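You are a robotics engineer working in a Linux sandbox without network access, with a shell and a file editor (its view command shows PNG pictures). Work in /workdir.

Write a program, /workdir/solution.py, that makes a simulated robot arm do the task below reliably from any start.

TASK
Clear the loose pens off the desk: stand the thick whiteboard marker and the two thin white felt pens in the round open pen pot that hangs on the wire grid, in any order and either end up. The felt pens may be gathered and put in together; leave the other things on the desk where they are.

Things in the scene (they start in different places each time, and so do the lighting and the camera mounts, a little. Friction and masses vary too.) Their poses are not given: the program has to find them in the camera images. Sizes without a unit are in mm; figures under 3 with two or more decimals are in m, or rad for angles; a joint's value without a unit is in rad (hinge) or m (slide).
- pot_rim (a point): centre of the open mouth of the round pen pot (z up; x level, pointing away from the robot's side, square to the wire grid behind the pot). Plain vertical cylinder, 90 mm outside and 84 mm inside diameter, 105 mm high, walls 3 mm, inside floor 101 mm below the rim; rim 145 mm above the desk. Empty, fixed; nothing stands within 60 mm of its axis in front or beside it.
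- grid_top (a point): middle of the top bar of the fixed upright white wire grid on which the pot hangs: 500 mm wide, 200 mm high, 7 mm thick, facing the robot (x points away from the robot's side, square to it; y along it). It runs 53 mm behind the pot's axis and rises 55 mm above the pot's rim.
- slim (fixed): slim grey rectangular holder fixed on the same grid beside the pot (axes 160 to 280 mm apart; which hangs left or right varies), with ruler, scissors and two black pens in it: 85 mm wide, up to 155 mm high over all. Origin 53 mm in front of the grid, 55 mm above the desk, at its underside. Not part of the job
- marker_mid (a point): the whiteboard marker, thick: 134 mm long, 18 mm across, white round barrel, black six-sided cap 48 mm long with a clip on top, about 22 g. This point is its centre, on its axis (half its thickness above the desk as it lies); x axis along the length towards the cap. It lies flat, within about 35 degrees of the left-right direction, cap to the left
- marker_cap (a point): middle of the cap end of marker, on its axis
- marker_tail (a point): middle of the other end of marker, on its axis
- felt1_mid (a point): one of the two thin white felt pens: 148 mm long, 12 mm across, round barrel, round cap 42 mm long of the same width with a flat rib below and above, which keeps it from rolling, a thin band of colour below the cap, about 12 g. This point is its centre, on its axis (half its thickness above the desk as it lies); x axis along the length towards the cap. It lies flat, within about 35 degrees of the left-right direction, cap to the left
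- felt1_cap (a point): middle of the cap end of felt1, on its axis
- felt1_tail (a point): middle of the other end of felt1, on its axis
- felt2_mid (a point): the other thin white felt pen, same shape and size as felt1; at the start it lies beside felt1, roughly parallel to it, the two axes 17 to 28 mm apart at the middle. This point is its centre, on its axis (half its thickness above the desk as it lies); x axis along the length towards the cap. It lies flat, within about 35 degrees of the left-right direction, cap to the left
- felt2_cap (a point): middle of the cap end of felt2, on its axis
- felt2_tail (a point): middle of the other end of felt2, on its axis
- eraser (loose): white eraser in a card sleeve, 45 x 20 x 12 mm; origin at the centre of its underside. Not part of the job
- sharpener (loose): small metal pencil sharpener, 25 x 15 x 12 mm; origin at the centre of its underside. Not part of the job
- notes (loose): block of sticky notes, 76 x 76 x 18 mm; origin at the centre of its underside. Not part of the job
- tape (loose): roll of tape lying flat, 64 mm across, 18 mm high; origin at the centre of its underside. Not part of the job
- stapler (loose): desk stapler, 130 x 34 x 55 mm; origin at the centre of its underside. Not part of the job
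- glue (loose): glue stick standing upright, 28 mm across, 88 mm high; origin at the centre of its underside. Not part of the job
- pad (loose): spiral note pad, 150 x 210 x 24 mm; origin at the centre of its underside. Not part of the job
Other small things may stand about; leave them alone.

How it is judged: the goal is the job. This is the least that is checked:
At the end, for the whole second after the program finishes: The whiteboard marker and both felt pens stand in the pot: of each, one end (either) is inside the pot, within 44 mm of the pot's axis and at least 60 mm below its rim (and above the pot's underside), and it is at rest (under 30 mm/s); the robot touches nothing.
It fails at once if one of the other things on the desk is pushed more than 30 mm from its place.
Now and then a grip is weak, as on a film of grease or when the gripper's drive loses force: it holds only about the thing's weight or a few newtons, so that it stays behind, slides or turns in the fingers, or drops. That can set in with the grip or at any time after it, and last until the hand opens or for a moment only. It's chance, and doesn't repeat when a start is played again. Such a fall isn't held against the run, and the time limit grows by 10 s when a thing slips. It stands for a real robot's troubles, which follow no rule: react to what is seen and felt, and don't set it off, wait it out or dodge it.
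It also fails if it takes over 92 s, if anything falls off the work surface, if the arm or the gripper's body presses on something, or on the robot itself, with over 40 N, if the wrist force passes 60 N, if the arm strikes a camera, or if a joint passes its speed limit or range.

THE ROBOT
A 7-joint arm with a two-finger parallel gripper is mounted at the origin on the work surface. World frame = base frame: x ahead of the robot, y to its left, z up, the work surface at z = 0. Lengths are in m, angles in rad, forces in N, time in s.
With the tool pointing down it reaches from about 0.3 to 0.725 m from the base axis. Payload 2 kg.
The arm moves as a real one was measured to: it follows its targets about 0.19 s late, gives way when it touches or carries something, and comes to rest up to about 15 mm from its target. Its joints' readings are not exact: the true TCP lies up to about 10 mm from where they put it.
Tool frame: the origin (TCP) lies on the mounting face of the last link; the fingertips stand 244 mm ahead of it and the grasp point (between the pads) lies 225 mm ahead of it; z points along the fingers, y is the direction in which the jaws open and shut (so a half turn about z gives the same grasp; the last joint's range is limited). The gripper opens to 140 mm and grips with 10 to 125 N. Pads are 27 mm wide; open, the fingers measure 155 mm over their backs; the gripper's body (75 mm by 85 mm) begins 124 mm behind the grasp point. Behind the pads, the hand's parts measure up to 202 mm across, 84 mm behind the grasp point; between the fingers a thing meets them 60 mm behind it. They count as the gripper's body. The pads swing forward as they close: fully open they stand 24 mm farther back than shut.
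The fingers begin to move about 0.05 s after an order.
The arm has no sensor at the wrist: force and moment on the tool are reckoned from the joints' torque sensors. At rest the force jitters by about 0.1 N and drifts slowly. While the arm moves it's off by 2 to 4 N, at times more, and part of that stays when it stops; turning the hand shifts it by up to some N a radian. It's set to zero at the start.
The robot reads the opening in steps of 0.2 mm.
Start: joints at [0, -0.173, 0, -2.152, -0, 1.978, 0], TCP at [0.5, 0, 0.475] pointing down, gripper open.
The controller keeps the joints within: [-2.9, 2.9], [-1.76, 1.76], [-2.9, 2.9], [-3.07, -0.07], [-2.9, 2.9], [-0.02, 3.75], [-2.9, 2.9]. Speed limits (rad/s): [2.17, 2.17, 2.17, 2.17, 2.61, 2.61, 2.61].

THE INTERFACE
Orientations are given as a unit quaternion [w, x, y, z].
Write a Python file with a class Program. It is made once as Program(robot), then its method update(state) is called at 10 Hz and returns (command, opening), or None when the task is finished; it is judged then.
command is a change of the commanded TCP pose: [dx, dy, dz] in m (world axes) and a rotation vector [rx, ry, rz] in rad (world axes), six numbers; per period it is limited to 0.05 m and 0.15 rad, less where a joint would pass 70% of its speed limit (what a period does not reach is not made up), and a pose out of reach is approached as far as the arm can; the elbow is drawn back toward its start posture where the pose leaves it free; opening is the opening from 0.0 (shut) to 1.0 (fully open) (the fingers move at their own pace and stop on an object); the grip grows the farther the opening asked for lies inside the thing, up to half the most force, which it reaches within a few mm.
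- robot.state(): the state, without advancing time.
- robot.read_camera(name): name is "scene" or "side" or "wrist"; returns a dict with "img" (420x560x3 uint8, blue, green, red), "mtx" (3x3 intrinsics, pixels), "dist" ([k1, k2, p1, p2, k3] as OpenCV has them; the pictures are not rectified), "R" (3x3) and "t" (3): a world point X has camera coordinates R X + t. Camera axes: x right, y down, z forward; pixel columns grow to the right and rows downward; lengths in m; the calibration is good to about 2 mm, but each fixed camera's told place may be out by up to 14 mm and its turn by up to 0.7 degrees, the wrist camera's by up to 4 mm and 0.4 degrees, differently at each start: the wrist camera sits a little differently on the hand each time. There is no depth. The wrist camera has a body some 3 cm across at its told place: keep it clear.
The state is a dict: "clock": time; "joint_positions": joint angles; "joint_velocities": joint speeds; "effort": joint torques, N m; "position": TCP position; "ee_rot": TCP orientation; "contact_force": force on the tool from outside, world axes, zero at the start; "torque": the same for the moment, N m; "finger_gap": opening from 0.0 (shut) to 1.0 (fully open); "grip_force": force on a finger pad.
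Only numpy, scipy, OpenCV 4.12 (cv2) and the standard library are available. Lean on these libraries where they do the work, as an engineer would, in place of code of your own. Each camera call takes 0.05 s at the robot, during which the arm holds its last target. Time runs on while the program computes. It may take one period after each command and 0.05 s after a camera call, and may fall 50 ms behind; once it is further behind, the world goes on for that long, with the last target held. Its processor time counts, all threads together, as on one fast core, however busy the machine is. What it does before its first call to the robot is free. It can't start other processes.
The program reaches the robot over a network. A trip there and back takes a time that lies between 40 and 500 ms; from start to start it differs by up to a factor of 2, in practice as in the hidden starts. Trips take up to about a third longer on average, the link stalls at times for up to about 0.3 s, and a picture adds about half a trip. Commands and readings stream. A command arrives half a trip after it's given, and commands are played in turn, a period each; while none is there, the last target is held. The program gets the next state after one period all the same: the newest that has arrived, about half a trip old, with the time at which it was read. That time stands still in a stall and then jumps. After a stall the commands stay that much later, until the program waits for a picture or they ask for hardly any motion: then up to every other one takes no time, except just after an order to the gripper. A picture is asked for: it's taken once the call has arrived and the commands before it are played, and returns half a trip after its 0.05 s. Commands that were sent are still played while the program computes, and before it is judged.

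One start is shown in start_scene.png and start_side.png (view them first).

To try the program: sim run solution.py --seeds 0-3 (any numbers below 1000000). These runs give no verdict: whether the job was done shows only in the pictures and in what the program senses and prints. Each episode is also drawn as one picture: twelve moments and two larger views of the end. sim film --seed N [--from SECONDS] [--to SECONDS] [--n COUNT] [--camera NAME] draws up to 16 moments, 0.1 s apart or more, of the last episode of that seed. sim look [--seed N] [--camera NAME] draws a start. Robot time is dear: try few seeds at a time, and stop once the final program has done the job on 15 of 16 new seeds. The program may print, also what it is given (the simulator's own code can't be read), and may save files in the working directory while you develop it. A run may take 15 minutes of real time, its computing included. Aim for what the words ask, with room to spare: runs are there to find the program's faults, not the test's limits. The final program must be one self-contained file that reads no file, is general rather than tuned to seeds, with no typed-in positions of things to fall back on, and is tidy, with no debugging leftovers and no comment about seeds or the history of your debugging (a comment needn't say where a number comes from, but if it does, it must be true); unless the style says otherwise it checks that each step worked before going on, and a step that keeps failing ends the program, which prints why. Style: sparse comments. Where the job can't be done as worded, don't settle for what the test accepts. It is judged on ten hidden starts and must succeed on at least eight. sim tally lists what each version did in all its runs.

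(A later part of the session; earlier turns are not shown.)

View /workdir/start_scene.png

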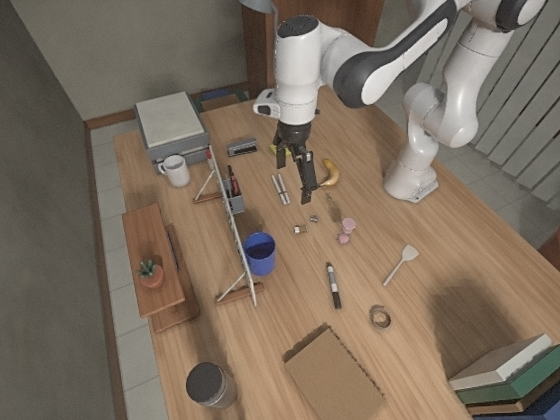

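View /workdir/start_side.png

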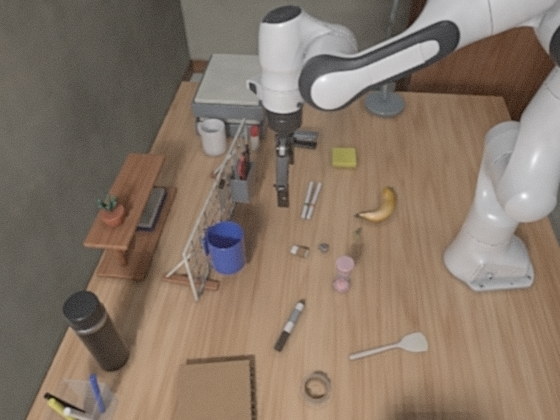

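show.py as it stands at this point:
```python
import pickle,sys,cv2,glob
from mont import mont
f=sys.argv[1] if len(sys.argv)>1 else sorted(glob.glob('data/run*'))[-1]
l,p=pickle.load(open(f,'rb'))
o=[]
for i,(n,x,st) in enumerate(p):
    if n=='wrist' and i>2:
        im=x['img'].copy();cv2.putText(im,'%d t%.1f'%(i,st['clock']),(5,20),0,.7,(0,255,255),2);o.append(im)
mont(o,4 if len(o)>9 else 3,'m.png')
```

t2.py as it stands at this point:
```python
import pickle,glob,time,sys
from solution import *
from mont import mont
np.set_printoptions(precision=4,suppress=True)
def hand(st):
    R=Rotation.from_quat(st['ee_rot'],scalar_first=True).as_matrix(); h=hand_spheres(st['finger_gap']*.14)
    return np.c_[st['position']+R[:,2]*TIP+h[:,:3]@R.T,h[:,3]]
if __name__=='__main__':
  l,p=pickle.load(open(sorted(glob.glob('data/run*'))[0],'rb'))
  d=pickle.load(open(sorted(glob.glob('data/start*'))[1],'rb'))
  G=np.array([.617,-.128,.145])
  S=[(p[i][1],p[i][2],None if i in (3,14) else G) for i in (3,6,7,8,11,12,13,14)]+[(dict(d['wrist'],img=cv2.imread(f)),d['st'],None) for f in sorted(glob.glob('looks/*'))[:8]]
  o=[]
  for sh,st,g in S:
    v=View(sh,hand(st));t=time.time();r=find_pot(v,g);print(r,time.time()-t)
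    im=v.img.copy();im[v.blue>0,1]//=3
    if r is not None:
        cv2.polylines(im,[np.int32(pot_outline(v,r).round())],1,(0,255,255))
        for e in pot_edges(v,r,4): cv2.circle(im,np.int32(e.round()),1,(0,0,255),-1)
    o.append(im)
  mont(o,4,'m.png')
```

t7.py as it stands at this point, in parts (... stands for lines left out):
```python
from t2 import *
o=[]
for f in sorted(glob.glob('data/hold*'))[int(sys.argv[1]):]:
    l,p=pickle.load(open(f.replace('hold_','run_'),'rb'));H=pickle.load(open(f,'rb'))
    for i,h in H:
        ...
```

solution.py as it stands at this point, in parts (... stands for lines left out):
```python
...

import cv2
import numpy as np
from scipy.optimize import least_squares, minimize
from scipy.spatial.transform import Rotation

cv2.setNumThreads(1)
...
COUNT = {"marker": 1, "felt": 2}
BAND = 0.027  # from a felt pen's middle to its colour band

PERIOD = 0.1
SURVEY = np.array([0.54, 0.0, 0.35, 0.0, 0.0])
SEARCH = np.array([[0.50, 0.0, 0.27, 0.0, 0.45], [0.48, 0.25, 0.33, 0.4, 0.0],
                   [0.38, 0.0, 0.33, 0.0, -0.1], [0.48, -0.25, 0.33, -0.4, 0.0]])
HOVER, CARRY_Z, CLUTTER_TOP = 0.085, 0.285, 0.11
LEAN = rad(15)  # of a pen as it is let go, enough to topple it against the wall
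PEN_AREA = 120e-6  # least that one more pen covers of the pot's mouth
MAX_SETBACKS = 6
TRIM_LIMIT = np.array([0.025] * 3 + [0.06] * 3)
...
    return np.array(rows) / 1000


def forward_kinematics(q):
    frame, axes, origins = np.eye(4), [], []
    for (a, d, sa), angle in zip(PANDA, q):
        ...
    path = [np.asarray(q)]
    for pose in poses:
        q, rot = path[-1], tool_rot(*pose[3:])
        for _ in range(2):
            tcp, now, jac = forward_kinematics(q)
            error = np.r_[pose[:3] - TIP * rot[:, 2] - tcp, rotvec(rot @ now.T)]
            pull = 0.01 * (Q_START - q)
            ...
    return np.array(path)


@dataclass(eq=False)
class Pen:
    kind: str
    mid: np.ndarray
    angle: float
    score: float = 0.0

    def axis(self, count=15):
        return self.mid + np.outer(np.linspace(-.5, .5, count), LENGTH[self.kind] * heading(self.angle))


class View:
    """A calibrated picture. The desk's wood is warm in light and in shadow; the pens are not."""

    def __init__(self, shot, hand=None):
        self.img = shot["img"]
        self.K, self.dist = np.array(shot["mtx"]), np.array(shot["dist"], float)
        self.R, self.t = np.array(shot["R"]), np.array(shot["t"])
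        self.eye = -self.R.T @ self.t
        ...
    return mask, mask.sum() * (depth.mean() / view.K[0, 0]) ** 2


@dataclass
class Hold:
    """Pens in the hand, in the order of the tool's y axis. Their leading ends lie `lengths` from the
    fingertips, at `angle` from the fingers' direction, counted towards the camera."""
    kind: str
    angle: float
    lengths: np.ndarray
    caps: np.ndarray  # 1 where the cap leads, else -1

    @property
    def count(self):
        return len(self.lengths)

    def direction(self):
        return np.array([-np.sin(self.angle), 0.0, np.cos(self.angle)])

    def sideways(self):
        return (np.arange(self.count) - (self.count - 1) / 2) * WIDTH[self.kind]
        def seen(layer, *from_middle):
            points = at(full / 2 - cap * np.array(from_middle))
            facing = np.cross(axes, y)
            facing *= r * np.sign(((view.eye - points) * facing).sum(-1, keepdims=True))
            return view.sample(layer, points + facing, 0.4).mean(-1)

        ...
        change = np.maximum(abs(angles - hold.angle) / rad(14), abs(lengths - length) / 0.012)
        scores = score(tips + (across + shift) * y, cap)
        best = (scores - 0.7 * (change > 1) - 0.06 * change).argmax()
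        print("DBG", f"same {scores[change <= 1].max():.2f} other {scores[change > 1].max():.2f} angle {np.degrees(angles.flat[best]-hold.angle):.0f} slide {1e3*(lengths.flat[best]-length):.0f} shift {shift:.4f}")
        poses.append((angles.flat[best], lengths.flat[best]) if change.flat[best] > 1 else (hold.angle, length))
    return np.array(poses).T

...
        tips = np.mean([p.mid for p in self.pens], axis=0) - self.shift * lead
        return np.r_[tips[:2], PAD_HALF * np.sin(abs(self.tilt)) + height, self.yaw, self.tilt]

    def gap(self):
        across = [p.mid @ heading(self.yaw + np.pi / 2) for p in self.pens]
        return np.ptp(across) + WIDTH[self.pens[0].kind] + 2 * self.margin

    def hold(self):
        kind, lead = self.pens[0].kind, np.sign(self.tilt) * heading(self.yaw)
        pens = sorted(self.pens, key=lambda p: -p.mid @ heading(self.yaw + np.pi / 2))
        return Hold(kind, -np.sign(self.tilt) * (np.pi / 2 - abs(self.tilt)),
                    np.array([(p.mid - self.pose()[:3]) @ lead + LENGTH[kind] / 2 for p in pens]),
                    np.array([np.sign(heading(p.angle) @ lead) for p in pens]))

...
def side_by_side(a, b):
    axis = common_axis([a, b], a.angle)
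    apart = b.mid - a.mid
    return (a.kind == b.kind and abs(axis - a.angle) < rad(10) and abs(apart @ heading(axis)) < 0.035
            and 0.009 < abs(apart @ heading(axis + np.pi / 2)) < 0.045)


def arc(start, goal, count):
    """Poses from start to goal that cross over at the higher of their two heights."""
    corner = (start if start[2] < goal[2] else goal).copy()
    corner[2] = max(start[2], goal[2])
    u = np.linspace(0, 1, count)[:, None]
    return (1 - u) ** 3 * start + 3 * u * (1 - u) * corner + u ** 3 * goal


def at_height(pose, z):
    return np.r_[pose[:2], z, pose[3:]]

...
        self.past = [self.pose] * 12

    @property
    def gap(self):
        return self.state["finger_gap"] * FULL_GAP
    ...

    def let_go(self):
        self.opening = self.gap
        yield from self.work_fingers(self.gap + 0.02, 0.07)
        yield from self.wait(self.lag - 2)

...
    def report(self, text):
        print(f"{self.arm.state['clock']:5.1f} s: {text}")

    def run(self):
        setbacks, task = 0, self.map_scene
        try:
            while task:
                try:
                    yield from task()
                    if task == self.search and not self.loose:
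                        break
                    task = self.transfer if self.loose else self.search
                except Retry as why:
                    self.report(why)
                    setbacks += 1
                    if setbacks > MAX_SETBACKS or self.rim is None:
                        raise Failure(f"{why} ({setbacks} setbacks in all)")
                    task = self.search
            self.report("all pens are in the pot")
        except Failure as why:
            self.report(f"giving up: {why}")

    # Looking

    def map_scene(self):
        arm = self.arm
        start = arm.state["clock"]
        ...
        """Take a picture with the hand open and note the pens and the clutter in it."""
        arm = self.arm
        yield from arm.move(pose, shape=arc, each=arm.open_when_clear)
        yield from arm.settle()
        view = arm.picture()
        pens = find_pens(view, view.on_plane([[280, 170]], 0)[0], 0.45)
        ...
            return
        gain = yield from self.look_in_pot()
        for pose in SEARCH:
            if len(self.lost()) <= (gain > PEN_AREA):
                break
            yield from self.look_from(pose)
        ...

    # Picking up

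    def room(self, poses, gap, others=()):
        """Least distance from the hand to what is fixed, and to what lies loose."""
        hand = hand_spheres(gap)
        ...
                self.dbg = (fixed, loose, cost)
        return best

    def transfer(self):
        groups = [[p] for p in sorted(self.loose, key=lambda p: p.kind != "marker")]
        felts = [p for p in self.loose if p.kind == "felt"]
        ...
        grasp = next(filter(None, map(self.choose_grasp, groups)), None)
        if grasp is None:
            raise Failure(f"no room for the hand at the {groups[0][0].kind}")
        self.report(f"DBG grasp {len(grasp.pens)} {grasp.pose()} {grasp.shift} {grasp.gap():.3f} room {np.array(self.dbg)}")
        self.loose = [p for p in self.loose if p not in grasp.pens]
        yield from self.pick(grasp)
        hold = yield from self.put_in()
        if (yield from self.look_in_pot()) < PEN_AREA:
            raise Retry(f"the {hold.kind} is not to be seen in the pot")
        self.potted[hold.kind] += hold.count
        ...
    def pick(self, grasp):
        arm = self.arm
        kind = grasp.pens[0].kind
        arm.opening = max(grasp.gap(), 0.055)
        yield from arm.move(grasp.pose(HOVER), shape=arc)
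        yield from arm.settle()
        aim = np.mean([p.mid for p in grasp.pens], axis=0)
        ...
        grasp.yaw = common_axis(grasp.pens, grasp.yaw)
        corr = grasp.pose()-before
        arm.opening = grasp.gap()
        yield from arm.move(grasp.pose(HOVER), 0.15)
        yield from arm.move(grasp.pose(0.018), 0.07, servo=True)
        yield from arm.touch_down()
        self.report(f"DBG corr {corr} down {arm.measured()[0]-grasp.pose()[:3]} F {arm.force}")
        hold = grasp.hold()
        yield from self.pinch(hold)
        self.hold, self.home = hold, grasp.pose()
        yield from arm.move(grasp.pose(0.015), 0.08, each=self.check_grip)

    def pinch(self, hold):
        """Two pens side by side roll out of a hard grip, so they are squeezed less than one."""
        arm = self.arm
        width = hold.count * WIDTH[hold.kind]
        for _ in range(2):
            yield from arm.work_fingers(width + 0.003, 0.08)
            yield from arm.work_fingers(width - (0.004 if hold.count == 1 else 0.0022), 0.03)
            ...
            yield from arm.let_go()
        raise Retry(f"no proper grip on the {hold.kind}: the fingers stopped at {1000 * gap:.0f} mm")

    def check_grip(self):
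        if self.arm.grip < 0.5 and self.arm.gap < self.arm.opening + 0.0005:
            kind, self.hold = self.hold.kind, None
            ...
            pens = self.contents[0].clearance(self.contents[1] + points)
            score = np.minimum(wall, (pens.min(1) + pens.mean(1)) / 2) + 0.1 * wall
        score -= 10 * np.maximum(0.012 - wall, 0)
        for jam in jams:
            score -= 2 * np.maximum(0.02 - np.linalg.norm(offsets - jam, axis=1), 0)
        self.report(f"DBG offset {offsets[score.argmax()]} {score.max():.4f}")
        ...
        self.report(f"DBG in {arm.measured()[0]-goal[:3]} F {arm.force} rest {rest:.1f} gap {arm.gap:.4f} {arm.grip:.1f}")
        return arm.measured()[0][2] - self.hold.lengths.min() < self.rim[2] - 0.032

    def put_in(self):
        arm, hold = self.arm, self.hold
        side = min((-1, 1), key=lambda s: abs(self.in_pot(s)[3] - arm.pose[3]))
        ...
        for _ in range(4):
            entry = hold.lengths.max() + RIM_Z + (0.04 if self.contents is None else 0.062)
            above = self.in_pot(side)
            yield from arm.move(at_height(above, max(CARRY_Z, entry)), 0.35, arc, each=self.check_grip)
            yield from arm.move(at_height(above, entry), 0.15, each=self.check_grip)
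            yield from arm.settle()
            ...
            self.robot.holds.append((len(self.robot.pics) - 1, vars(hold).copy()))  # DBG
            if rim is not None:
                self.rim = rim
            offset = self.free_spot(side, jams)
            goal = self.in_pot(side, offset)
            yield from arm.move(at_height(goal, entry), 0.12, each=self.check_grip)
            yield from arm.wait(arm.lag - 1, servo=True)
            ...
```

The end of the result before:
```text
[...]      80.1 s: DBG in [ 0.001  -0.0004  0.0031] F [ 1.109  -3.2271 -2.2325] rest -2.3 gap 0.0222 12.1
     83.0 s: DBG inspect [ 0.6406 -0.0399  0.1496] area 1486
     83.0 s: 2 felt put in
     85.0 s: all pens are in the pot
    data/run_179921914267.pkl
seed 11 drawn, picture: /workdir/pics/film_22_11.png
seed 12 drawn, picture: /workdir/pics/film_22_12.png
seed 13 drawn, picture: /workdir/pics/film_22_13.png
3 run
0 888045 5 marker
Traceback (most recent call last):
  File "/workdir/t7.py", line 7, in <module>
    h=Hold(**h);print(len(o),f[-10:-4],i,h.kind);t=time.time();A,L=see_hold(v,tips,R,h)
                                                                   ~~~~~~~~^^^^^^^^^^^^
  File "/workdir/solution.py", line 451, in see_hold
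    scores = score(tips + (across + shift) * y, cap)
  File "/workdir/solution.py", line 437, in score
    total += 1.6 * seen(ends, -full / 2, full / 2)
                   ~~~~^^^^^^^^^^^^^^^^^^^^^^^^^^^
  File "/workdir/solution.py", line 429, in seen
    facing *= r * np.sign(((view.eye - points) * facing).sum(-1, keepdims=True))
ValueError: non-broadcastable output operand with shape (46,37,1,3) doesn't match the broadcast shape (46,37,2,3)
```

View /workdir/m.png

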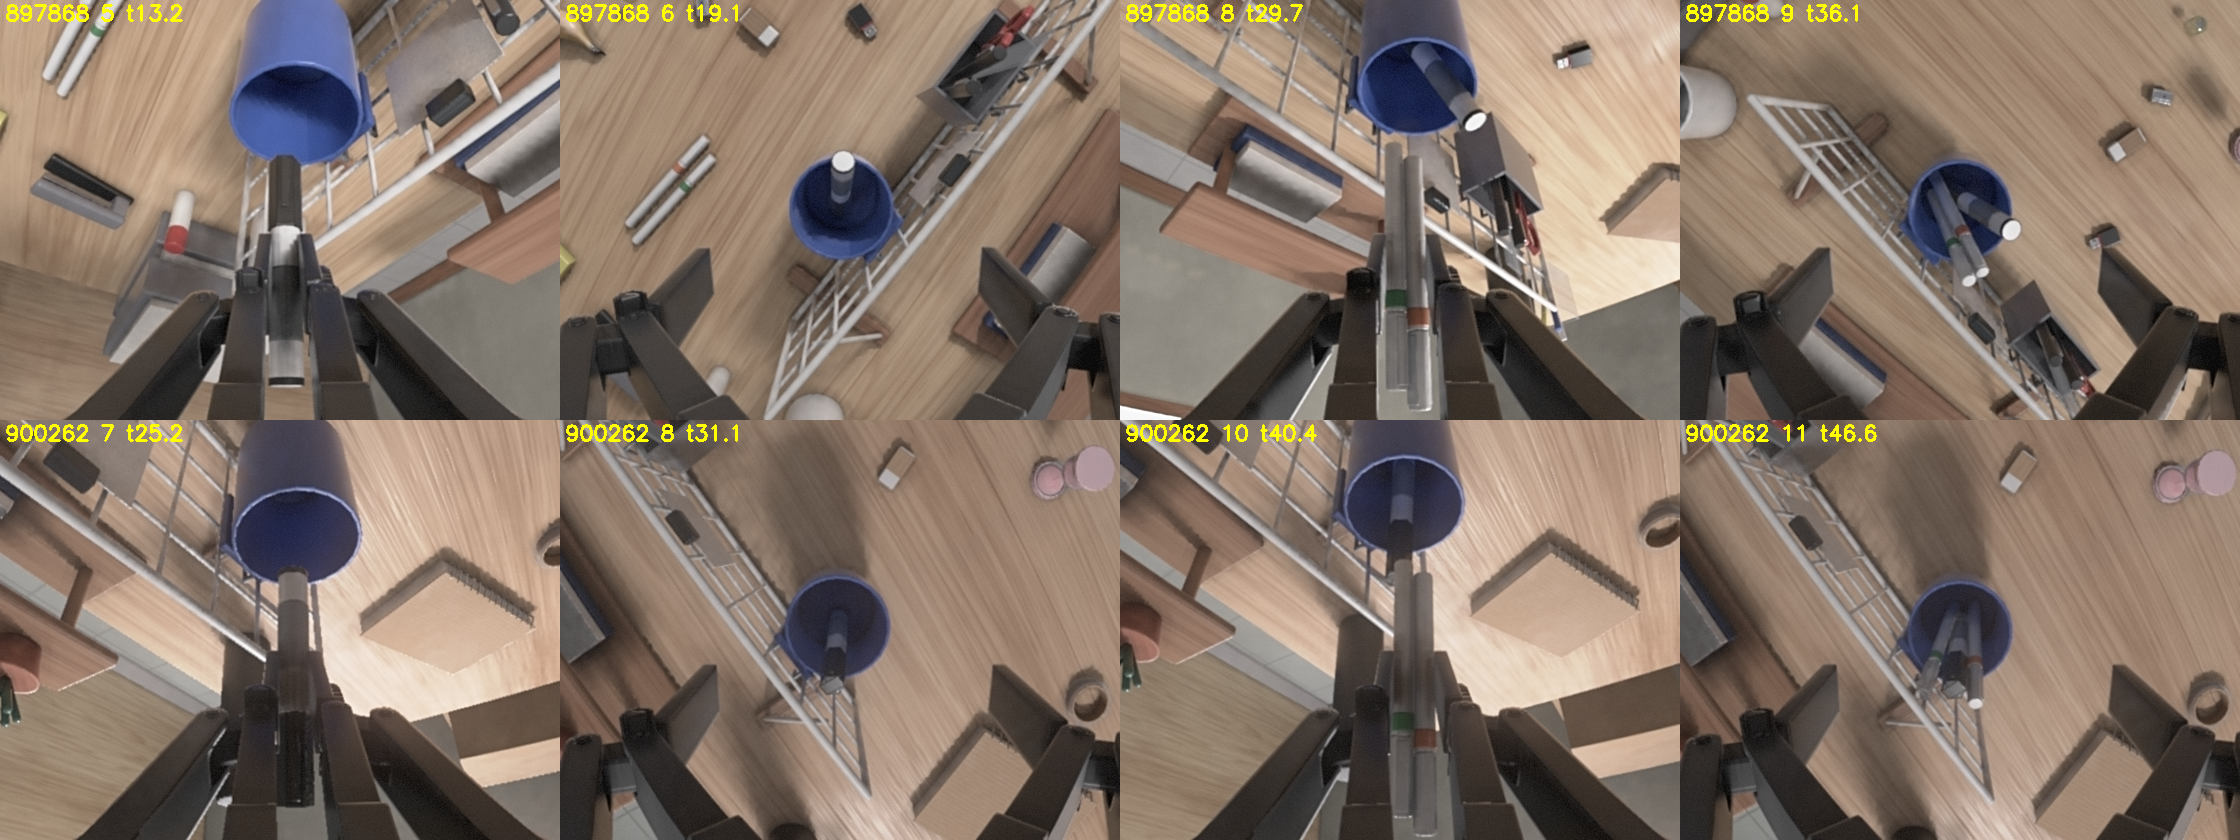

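```bash
cd /workdir; python3 - <<'E'
exec(open('ed.py').read())
sub("facing *= r * np.sign","facing = facing * r * np.sign")
save()
E
python3 show.py data/run_179921915529.pkl; cp m.png m2.png; python3 show.py data/run_179921912941.pkl; python3 -c "
import cv2;i=cv2.imread('m.png');cv2.imwrite('m3.png',i[:840])"; python3 t7.py 0
```

View /workdir/m2.png

View /workdir/m3.png

View /workdir/m.png

```text
0 888045 5 marker
DBG same 4.23 other 3.91 angle 12 slide -7 shift -0.0005
1 888045 8 felt
DBG same 3.93 other 3.43 angle -8 slide -2 shift 0.0000
DBG same 3.80 other 3.89 angle 12 slide -6 shift 0.0000
2 888562 5 marker
DBG same 4.28 other 3.36 angle 4 slide -2 shift 0.0000
3 888562 8 felt
DBG same 3.89 other 2.96 angle -4 slide -3 shift 0.0000
DBG same 4.02 other 3.61 angle 0 slide -0 shift 0.0000
4 888663 5 marker
DBG same 4.11 other 3.17 angle -4 slide -2 shift 0.0000
5 888663 8 felt
DBG same 4.00 other 3.45 angle 0 slide -2 shift -0.0005
DBG same 3.88 other 3.37 angle -4 slide -6 shift -0.0005
6 888925 5 marker
DBG same 3.79 other 3.78 angle 0 slide -2 shift 0.0000
7 888925 8 felt
DBG same 3.71 other 2.99 angle -4 slide -3 shift 0.0005
DBG same 3.67 other 3.37 angle 12 slide -10 shift 0.0005
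8 897868 5 marker
DBG same 4.16 other 3.43 angle 0 slide -7 shift 0.0015
9 897868 8 felt
DBG same 3.60 other 2.89 angle -8 slide -3 shift 0.0015
DBG same 4.15 other 3.62 angle 8 slide -7 shift 0.0015
10 900262 7 marker
DBG same 3.38 other 3.15 angle 8 slide -7 shift -0.0015
11 900262 10 felt
DBG same 3.81 other 2.88 angle 0 slide -3 shift -0.0015
DBG same 3.94 other 3.88 angle 0 slide -10 shift -0.0015
12 912941 24 felt
DBG same 3.08 other 2.54 angle -4 slide -6 shift -0.0005
DBG same 4.02 other 3.95 angle 0 slide -10 shift -0.0005
13 914267 13 marker
DBG same 4.54 other 3.97 angle 4 slide -7 shift -0.0020
14 914267 16 felt
DBG same 3.10 other 2.97 angle 0 slide -2 shift -0.0015
DBG same 3.92 other 3.57 angle -4 slide -9 shift -0.0015
15 915529 7 marker
DBG same 3.81 other 3.36 angle 0 slide -10 shift 0.0000
16 915529 16 felt
DBG same 3.53 other 3.29 angle 8 slide -2 shift -0.0010
0.025694608688354492
```

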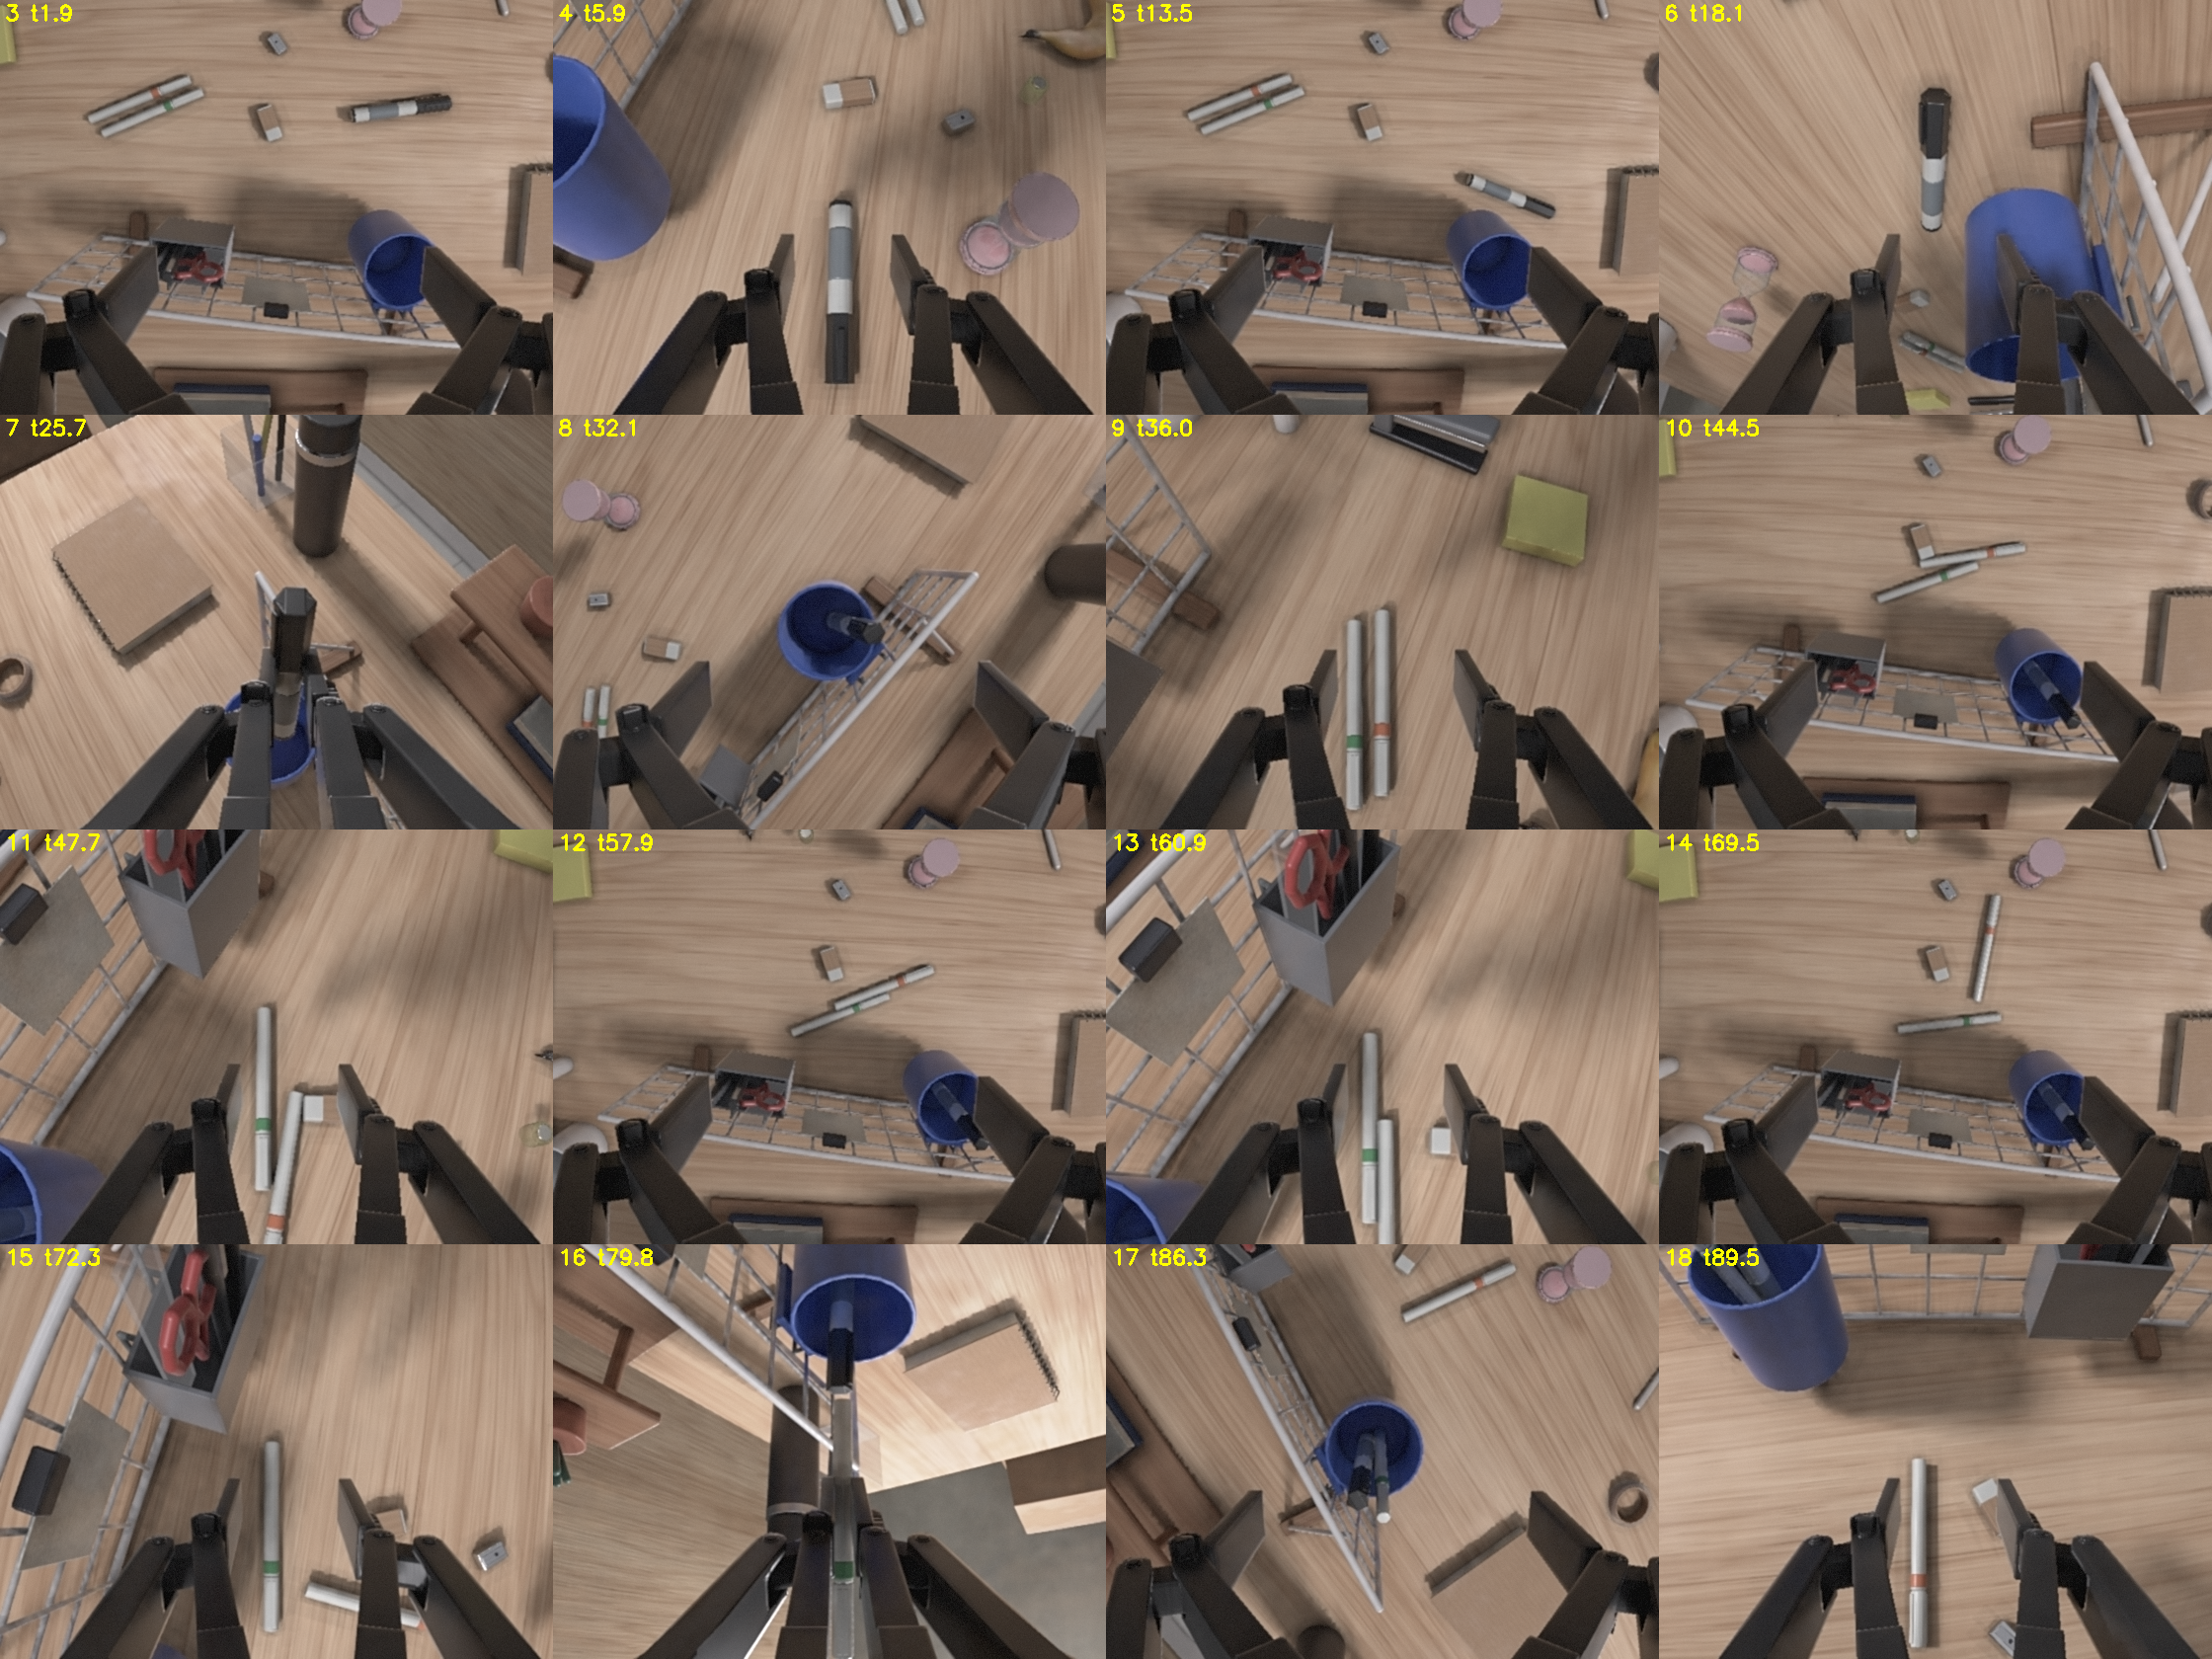

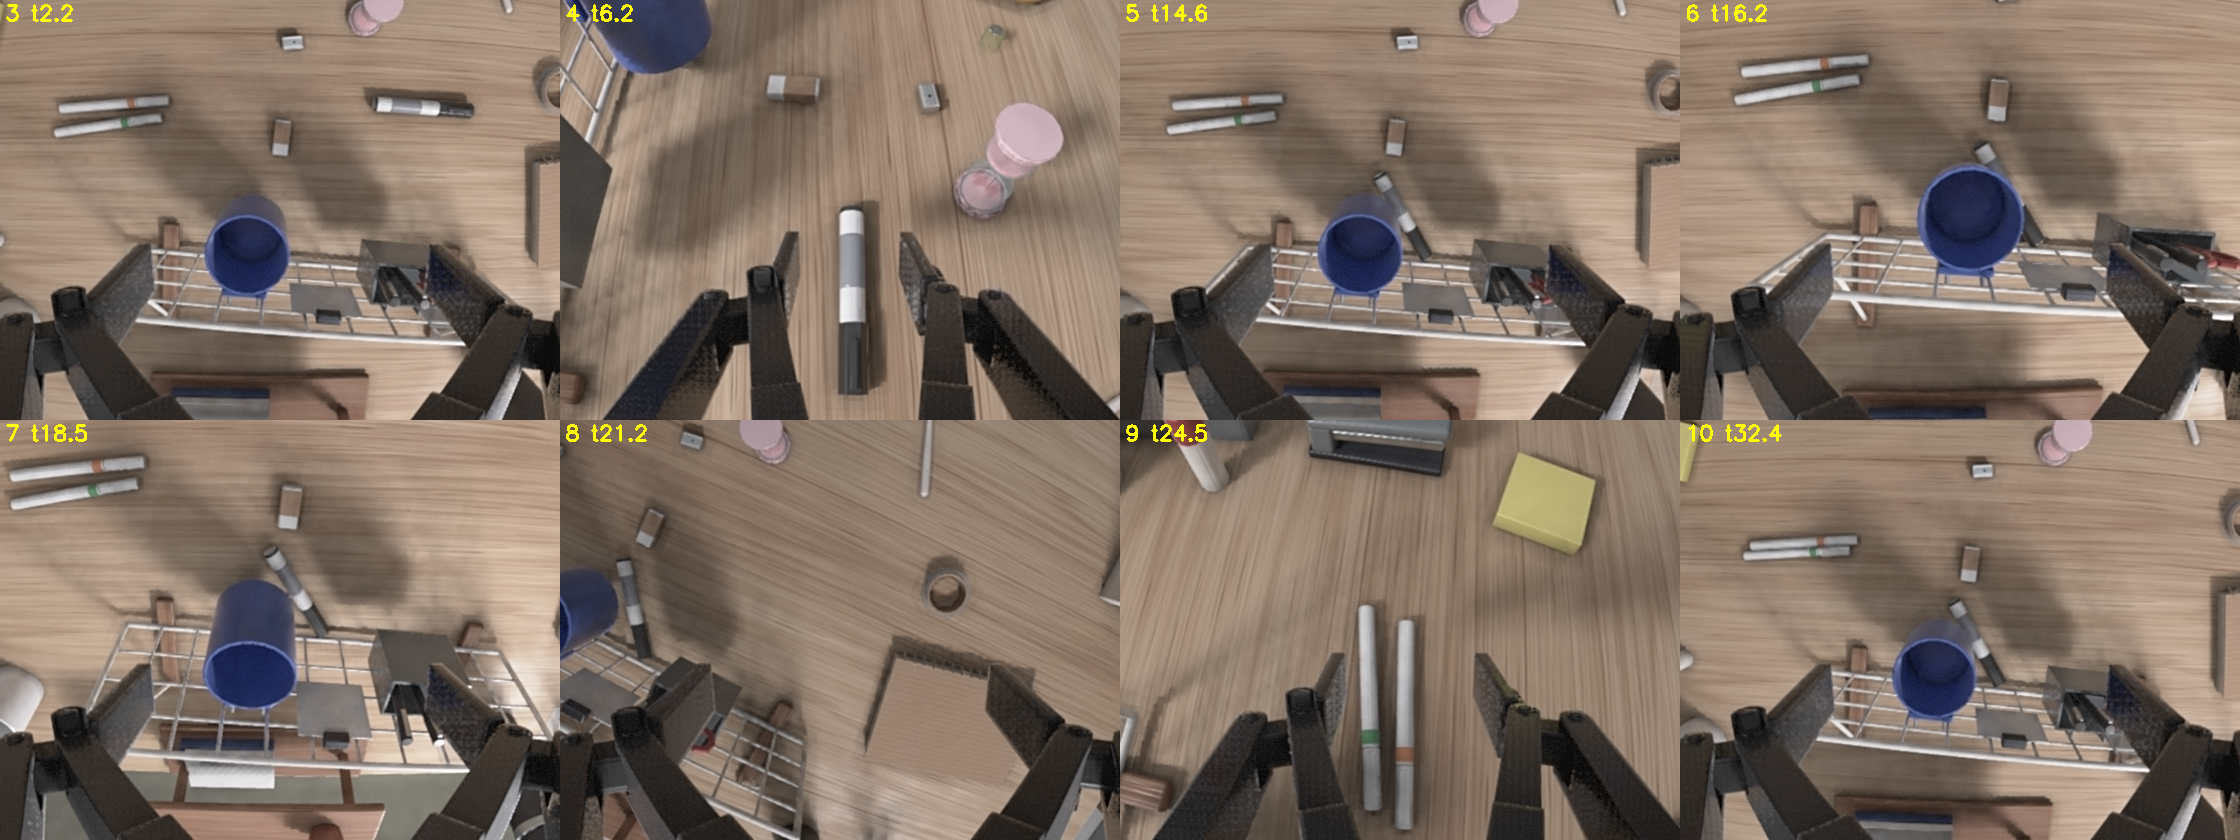

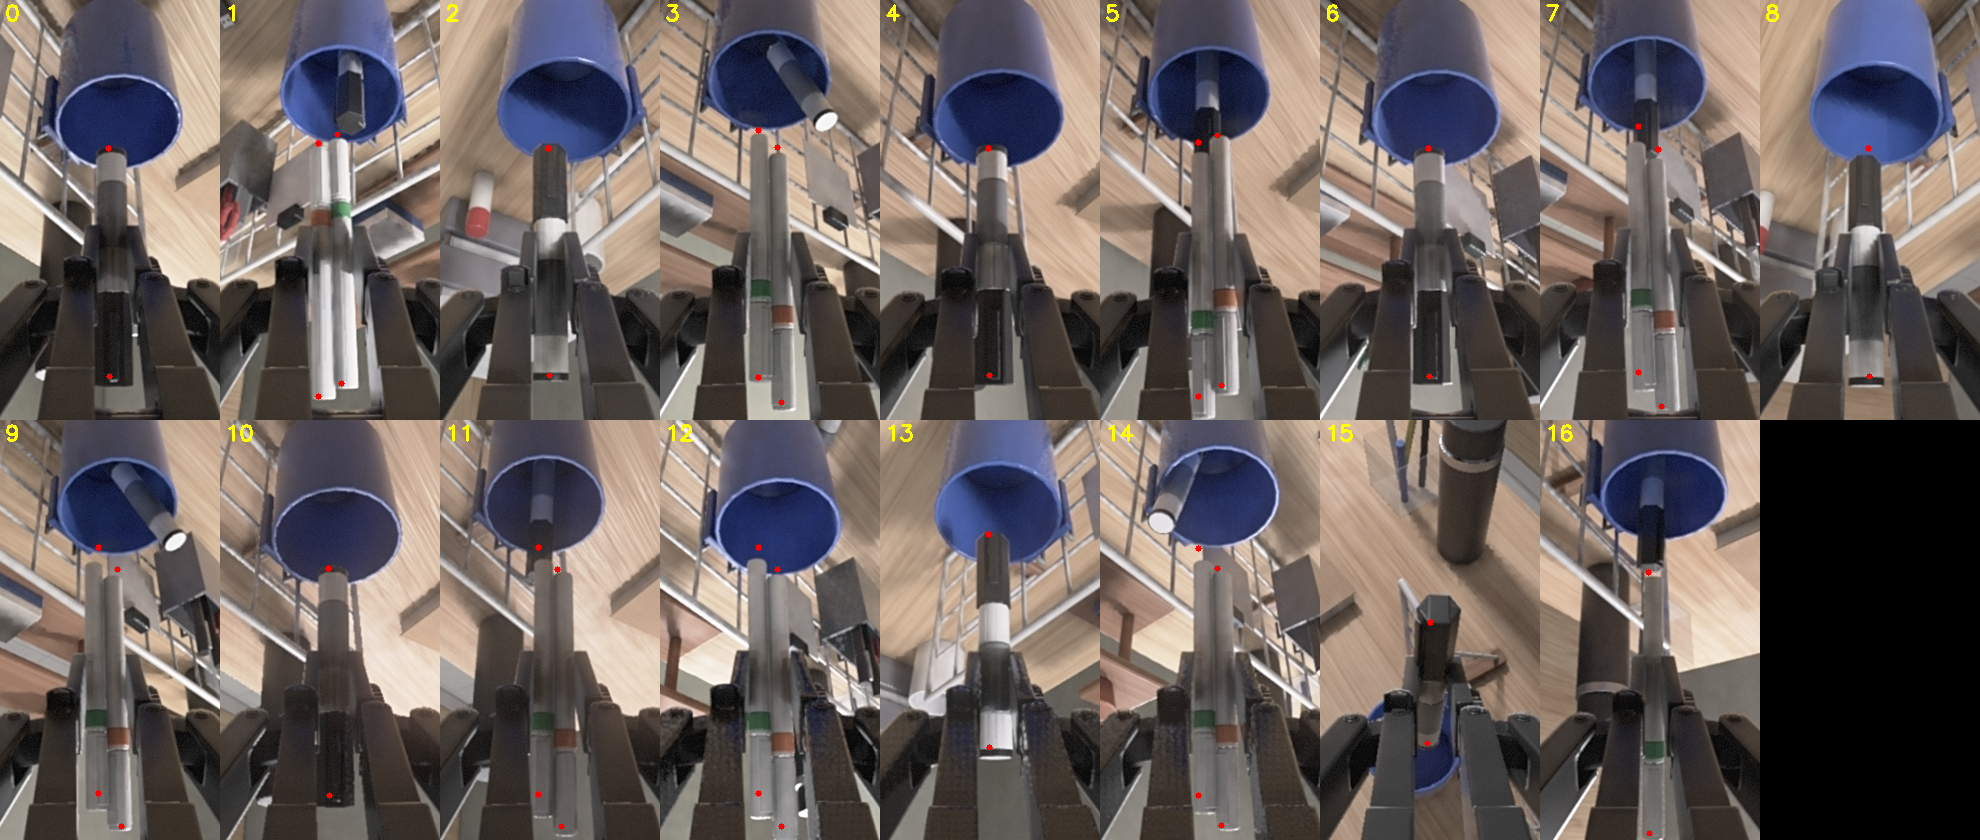

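```bash
cd /workdir; python3 - <<'E'
exec(open('ed.py').read())
rep("@dataclass\nclass Grasp","    def gap(self)",'''@dataclass
class Grasp:
    pens: list
    yaw: float
    tilt: float
    shift: float  # of the fingertips from the pens' middle, away from the end that will lead
    margin: float  # between the pens and each open finger
    standoff: float  # the hand comes down, and goes up, this much farther back along the pens

    def lead(self):
        return np.sign(self.tilt) * heading(self.yaw)

    def pose(self, height=0.0, back=0.0):
        tips = np.mean([p.mid for p in self.pens], axis=0) - (self.shift + back) * self.lead()
        return np.r_[tips[:2], PAD_HALF * np.sin(abs(self.tilt)) + height, self.yaw, self.tilt]

''')
sub("self.pens[0].kind, np.sign(self.tilt) * heading(self.yaw)","self.pens[0].kind, self.lead()")
sub("@ lead + LENGTH[kind] / 2 for p","@ lead + LENGTH[kind] / 2 - 0.004 for p")
sub("abs(apart @ heading(axis)) < 0.035","abs(apart @ heading(axis)) < 0.045")
sub("def at_height(",'''def carry_path(start, goal, count):
    """Like `arc`, but over the open desk for as long as possible, nearing the pot from the front."""
    corner, front = at_height(start, goal[2]), goal.copy()
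    front[0] = np.clip(start[0], goal[0] - 0.16, goal[0])
    return BPoly(np.array([start, corner, corner, front, goal])[:, None], [0, 1])(np.linspace(0, 1, count))


def at_height(''')
rep("    corner = (start if","def carry_path",'''    corner = at_height(start if start[2] < goal[2] else goal, max(start[2], goal[2]))
    return BPoly(np.array([start, corner, corner, goal])[:, None], [0, 1])(np.linspace(0, 1, count))


''')
sub("from scipy.optimize","from scipy.interpolate import BPoly\nfrom scipy.optimize")
rep("    def room(self","    def transfer",'''    def fixture_distance(self, points):
        """From each point to the nearest of the pot, the grid and the slim holder."""
        def outside(*excess):
            return np.linalg.norm(np.maximum(excess, 0), axis=0)

        z, offset = points[..., 2], points - self.rim
        back, along = offset @ heading(self.grid), offset @ heading(self.grid + np.pi / 2)
        pot = outside(np.hypot(back, along) - POT_R, z - RIM_Z, POT_BASE_Z - z)
        grid = outside(abs(back - GRID_BACK) - 0.004, z - GRID_TOP, abs(along) - 0.42)
        holder = outside(abs(back - 0.022) - 0.031, abs(z - 0.135) - 0.08, abs(along - self.holder) - 0.055)
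        return np.minimum.reduce([pot, grid, holder])

    def grasp_cost(self, grasp, others, budget):
        """Grows as the hand, or the lifted pens, come near the fixtures, the clutter or other pens."""
        heights = np.array([0.01, 0.03, 0.055, HOVER, 0.12, 0.16, 0.2])
        poses = [grasp.pose(h, grasp.standoff) for h in heights] + [grasp.pose(0.018, grasp.standoff / 2)]
        shut = len(grasp.pens) * WIDTH[grasp.pens[0].kind]
        hand = np.vstack([hand_at(p, grasp.gap()) for p in poses]
                         + [hand_at(grasp.pose(), gap) for gap in np.linspace(shut, grasp.gap(), 3)])
        points, radii = hand[:, :3], hand[:, 3]
        lifted = (np.vstack([p.axis() for p in grasp.pens]) - grasp.standoff * grasp.lead()
                  + heights[:, None, None] * UP)
        fixed = min((self.fixture_distance(points) - radii).min(), self.fixture_distance(lifted).min() - 0.005)
        cost = 500 * max(0, 0.012 - fixed) + 80 * max(0, 0.025 - fixed)
        if fixed < -0.004 or cost > budget:
            return np.inf
        free = np.max([s.clearance(points) for s in self.clutter] + [points[:, 2] - CLUTTER_TOP], axis=0)
        cost += 400 * max(0, 0.004 - (free - radii).min())
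        for pen in others:
            free = cdist(points, pen.axis(40)).min(1) - WIDTH[pen.kind] / 2
            cost += 800 * max(0, 0.004 - (free - radii).min())
        return cost

    def choose_grasp(self, pens):
        others = [p for p in self.loose if p not in pens]
        axis = common_axis(pens, pens[0].angle)
        options = []
        for yaw, tilt, shift, margin, standoff in product(
                (wrap(axis), wrap(axis + np.pi)), (-35, -24, -48, 35, 24, 48),
                (0.003, 0.02, 0.038, 0.055, -0.012), (0.016, 0.008), (0.0, 0.05, 0.1)):
            cost = (abs(abs(tilt) - 35) / 6 + 4 * (tilt > 0) + 80 * abs(shift) + 2 * (margin < 0.01)
                    + 50 * standoff + 0.4 * abs(yaw))
            options.append((cost, Grasp(pens, yaw, rad(tilt), shift, margin, standoff)))
        lowest, best = np.inf, None
        for cost, grasp in sorted(options, key=lambda o: o[0]):
            if cost >= lowest:
                break
            cost += self.grasp_cost(grasp, others, lowest - cost)
            if cost < lowest and reachable(grasp.pose()):
                lowest, best = cost, grasp
                self.dbg = cost  # DBG
        return best

''')
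sub("from scipy.spatial.transform","from scipy.spatial.distance import cdist\nfrom scipy.spatial.transform")
sub("def forward_kinematics",'''def hand_at(pose, gap):
    spheres = hand_spheres(gap)
    return np.c_[pose[:3] + spheres[:, :3] @ tool_rot(*pose[3:]).T, spheres[:, 3]]


def forward_kinematics''')
sub("{grasp.shift} {grasp.gap():.3f} room {np.array(self.dbg)}","{grasp.shift} {grasp.standoff} {grasp.gap():.3f} cost {self.dbg:.1f}")
sub('''        if (yield from self.look_in_pot()) < PEN_AREA:''','''        if not self.hurried() and (yield from self.look_in_pot()) < PEN_AREA:''')
sub('''    def run(self):''','''    def hurried(self):
        return self.arm.state["clock"] > TIME_LIMIT - 7

    def run(self):''')
sub("PERIOD = 0.1","PERIOD, TIME_LIMIT = 0.1, 92.0")
rep("        setbacks, task = 0","    # Looking",'''        setbacks, task = 0, self.map_scene
        while True:
            try:
                yield from task()
            except (Retry, Failure) as why:
                setbacks += 1
                if isinstance(why, Failure) or setbacks > MAX_SETBACKS or self.rim is None:
                    return self.report(f"giving up: {why}")
                self.report(why)
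                task = self.search
                continue
            if self.loose:
                task = self.transfer
            elif task == self.search:
                return self.report("the desk is clear and the pens are in the pot")
            elif self.hurried() and not self.lost():
                return self.report("all pens were put in; no time is left for a last look")
            else:
                task = self.search

''')
sub("            if len(self.lost()) <= (gain > PEN_AREA):","            if len(self.lost()) <= (gain > PEN_AREA) * (1 + self.hurried()):")
rep("        arm.opening = max(grasp.gap(), 0.055)","        yield from arm.settle()",'''        arm.opening = grasp.gap() + (0.012 if grasp.margin > 0.01 else 0.0)
        yield from arm.move(grasp.pose(HOVER, grasp.standoff), shape=arc)
''')
rep("        yield from arm.move(grasp.pose(HOVER), 0.15)","        yield from arm.touch_down()",'''        yield from arm.move(grasp.pose(HOVER, grasp.standoff), 0.15)
        yield from arm.move(grasp.pose(0.018, grasp.standoff), 0.07, servo=True)
        if grasp.standoff:
            yield from arm.move(grasp.pose(0.018), 0.06, servo=True)
            yield from arm.wait(arm.lag, servo=True)
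''')
sub('''        self.hold, self.home = hold, grasp.pose()
        yield from arm.move(grasp.pose(0.015), 0.08, each=self.check_grip)
''','''        self.hold, self.home = hold, grasp.pose(0, grasp.standoff)
        yield from arm.move(grasp.pose(0.015), 0.08, each=self.check_grip)
        if grasp.standoff:
            yield from arm.move(grasp.pose(0.015, grasp.standoff), 0.1, each=self.check_grip)
        if self.fixture_distance(arm.pose[:3] + 0.1 * UP) < 0.09:
            yield from arm.move(at_height(arm.pose, 0.18), 0.2, each=self.check_grip)
''')
rep("        for _ in range(2):\n            yield from arm.work_fingers(width + 0.003","    def check_grip",'''        for again in (False, True):
            yield from arm.work_fingers(width + 0.003, 0.08)
            yield from arm.work_fingers(width - (0.004 if hold.count == 1 else 0.0022), 0.03)
            yield from arm.wait(arm.lag - 1)
            self.report(f"DBG shut gap {arm.gap:.4f} {arm.grip:.1f}")
            gap, grip = arm.gap, arm.grip
            fits = gap < width + 0.002
            if fits and grip > 8 and (again or grip > 12e3 * (gap - arm.opening)):
                return
            yield from arm.let_go()
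            if not fits:
                break
            self.report(f"the grip on the {hold.kind} feels weak")
        raise Retry(f"no proper grip on the {hold.kind}: {grip:.0f} N at {1000 * gap:.0f} mm")

''')
sub("self.gap + 0.02, 0.07)","self.gap + RELEASE, 0.07)")
sub("PEN_AREA =","RELEASE = 0.016  # the fingers part this much to let go\nPEN_AREA =")
sub('''        for jam in jams:''','''        hand = hand_at(pose, self.arm.gap + RELEASE)
        hand = hand[hand[:, 2] - hand[:, 3] < GRID_TOP + 0.005]
        towards_grid = ((hand[:, :3] - self.rim) @ heading(self.grid) + hand[:, 3]).max(initial=0)
        score -= 2 * np.maximum(towards_grid + offsets @ heading(self.grid) - (GRID_BACK - 0.006), 0)
        for jam in jams:''')
sub("max(CARRY_Z, entry)), 0.35, arc, each","max(CARRY_Z, entry)), 0.35, carry_path, each")
sub('''            offset = self.free_spot(side, jams)
''','''            if self.hold_changed(view, side):
                continue
            offset = self.free_spot(side, jams)
''')
sub('''    def put_in(self):''','''    def hold_changed(self, view, side):
        hold = self.hold
        angles, lengths = see_hold(view, *self.arm.measured(), hold)
        if np.allclose(angles, hold.angle) and np.allclose(lengths, hold.lengths):
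            return False
        self.report(f"the {hold.kind} has moved in the fingers")
        hold.angle, hold.lengths = angles.mean(), lengths
        down = tool_rot(*self.in_pot(side)[3:]) @ hold.direction()
        if np.ptp(angles) > rad(25) or down[2] > -np.cos(rad(28)) or lengths.min() < 0.045:
            raise Retry(f"the {hold.kind} cannot go in as it is held")
        return True

    def put_in(self):''')
rep('        print("DBG", f"same','        poses.append','')
save()
E
cat > t8.py <<'E'
from t2 import *
import copy
for f in sorted(glob.glob('data/hold*')):
    l,p=pickle.load(open(f.replace('hold_','run_'),'rb'));H=pickle.load(open(f,'rb'))
    for i,h in H:
        n,sh,st=p[i];v=View(sh,hand(st));R=Rotation.from_quat(st['ee_rot'],scalar_first=True).as_matrix();tips=st['position']+TIP*R[:,2]
        h=Hold(**h);h.lengths=h.lengths-.004;o=[]
        for da,dl in ((0,0),(28,0),(-28,0),(52,-.01),(0,-.03),(0,.03),(-40,.02)):
            g=copy.deepcopy(h);g.angle+=rad(da);g.lengths=g.lengths+dl
            A,L=see_hold(v,tips,R,g);o.append(','.join('%3.0f/%3.0f'%(np.degrees(a-h.angle),1e3*d) for a,d in zip(A,L-h.lengths)).ljust(16))
        print(h.kind[0],*o,sep='|')
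E
python3 t8.py
```

```text
m|  0/  0         | 28/  0         |  0/ -1         | 52/-10         | 12/ -3         | 12/ -3         | -8/ -1         
f|  0/  0,  0/  0 | 28/  0, 28/  0 | -8/  2, 16/ -2 | -8/  2, 16/ -2 | -8/  2, 16/ -2 | -8/  2, 16/ -2 |-40/ 20,  4/ -2 
m|  0/  0         |  4/  2         |  4/  2         |  4/  2         |  4/  2         |  4/  2         |  4/  2         
f|  0/  0,  0/  0 | -4/  1, 28/  0 | -4/  1,  0/  1 | 52/-10, 52/-10 | -4/  1,  4/  1 | -4/  1,  4/  1 | -4/  1,  0/  1 
m|  0/  0         |  0/  2         | -4/  2         |  0/  2         | -4/  2         | -4/  2         | -4/  2         
f|  0/  0,  0/  0 | 28/  0, 28/  0 |  0/  2, -4/ -2 |  0/  2, 52/-10 |  0/  2, -4/ -2 |  0/  2, -4/ -2 |  0/  2, -4/ -2 
m|  0/  0         | 28/  0         |  0/  2         |  0/  2         | 24/ -3         |  0/  2         |  0/  2         
f|  0/  0,  0/  0 | -8/ -2, 28/  0 | -4/  1, 12/ -6 | 52/-10, 52/-10 | -4/  1, 12/ -6 | -4/  1, 12/ -6 | -4/  1, 12/ -6 
m|  0/  0         |  0/ -3         |-28/  0         |  0/ -3         |  0/ -3         |  0/ -3         |-12/ -1         
f|  0/  0,  0/  0 | 28/  0, 28/  0 | -8/  1,  8/ -3 | -8/  1, 52/-10 | -8/  1,  8/ -3 | -8/  1,  8/ -3 | -8/  1,  8/ -3 
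m|  0/  0         | 28/  0         |  0/  2         | 52/-10         |  8/ -3         |  8/ -3         | -4/ -1         
f|  0/  0,  0/  0 | -4/  1, 28/  0 |-28/  0,-28/  0 | 52/-10, 52/-10 |  0/  1,  0/ -6 |  0/  1,  0/ -6 |  0/  1,  0/ -6 
f|  0/  0,  0/  0 | 28/  0,  0/ -6 | -4/ -2,  0/ -6 | 52/-10, 52/-10 | -4/ -2,  0/ -6 | -4/ -2,  0/ -6 | -4/ -2,  0/ -6 
m|  0/  0         | 28/  0         |  4/ -3         |  4/ -3         |  4/ -3         |  4/ -3         |  4/ -3         
f|  0/  0,  0/  0 | 28/  0, 28/  0 |-28/  0,-28/  0 | -4/  2, 52/-10 |  0/  2, -4/ -5 |  0/  2, -4/ -5 | -4/  2, -4/ -5 
m|  0/  0         |  0/ -6         |-28/  0         |  0/ -6         |  0/ -6         |  0/ -6         |  0/ -6         
f|  0/  0         | 28/  0         |-28/  0         |  8/  2         |  8/  2         |  8/  2         |  8/  2
```

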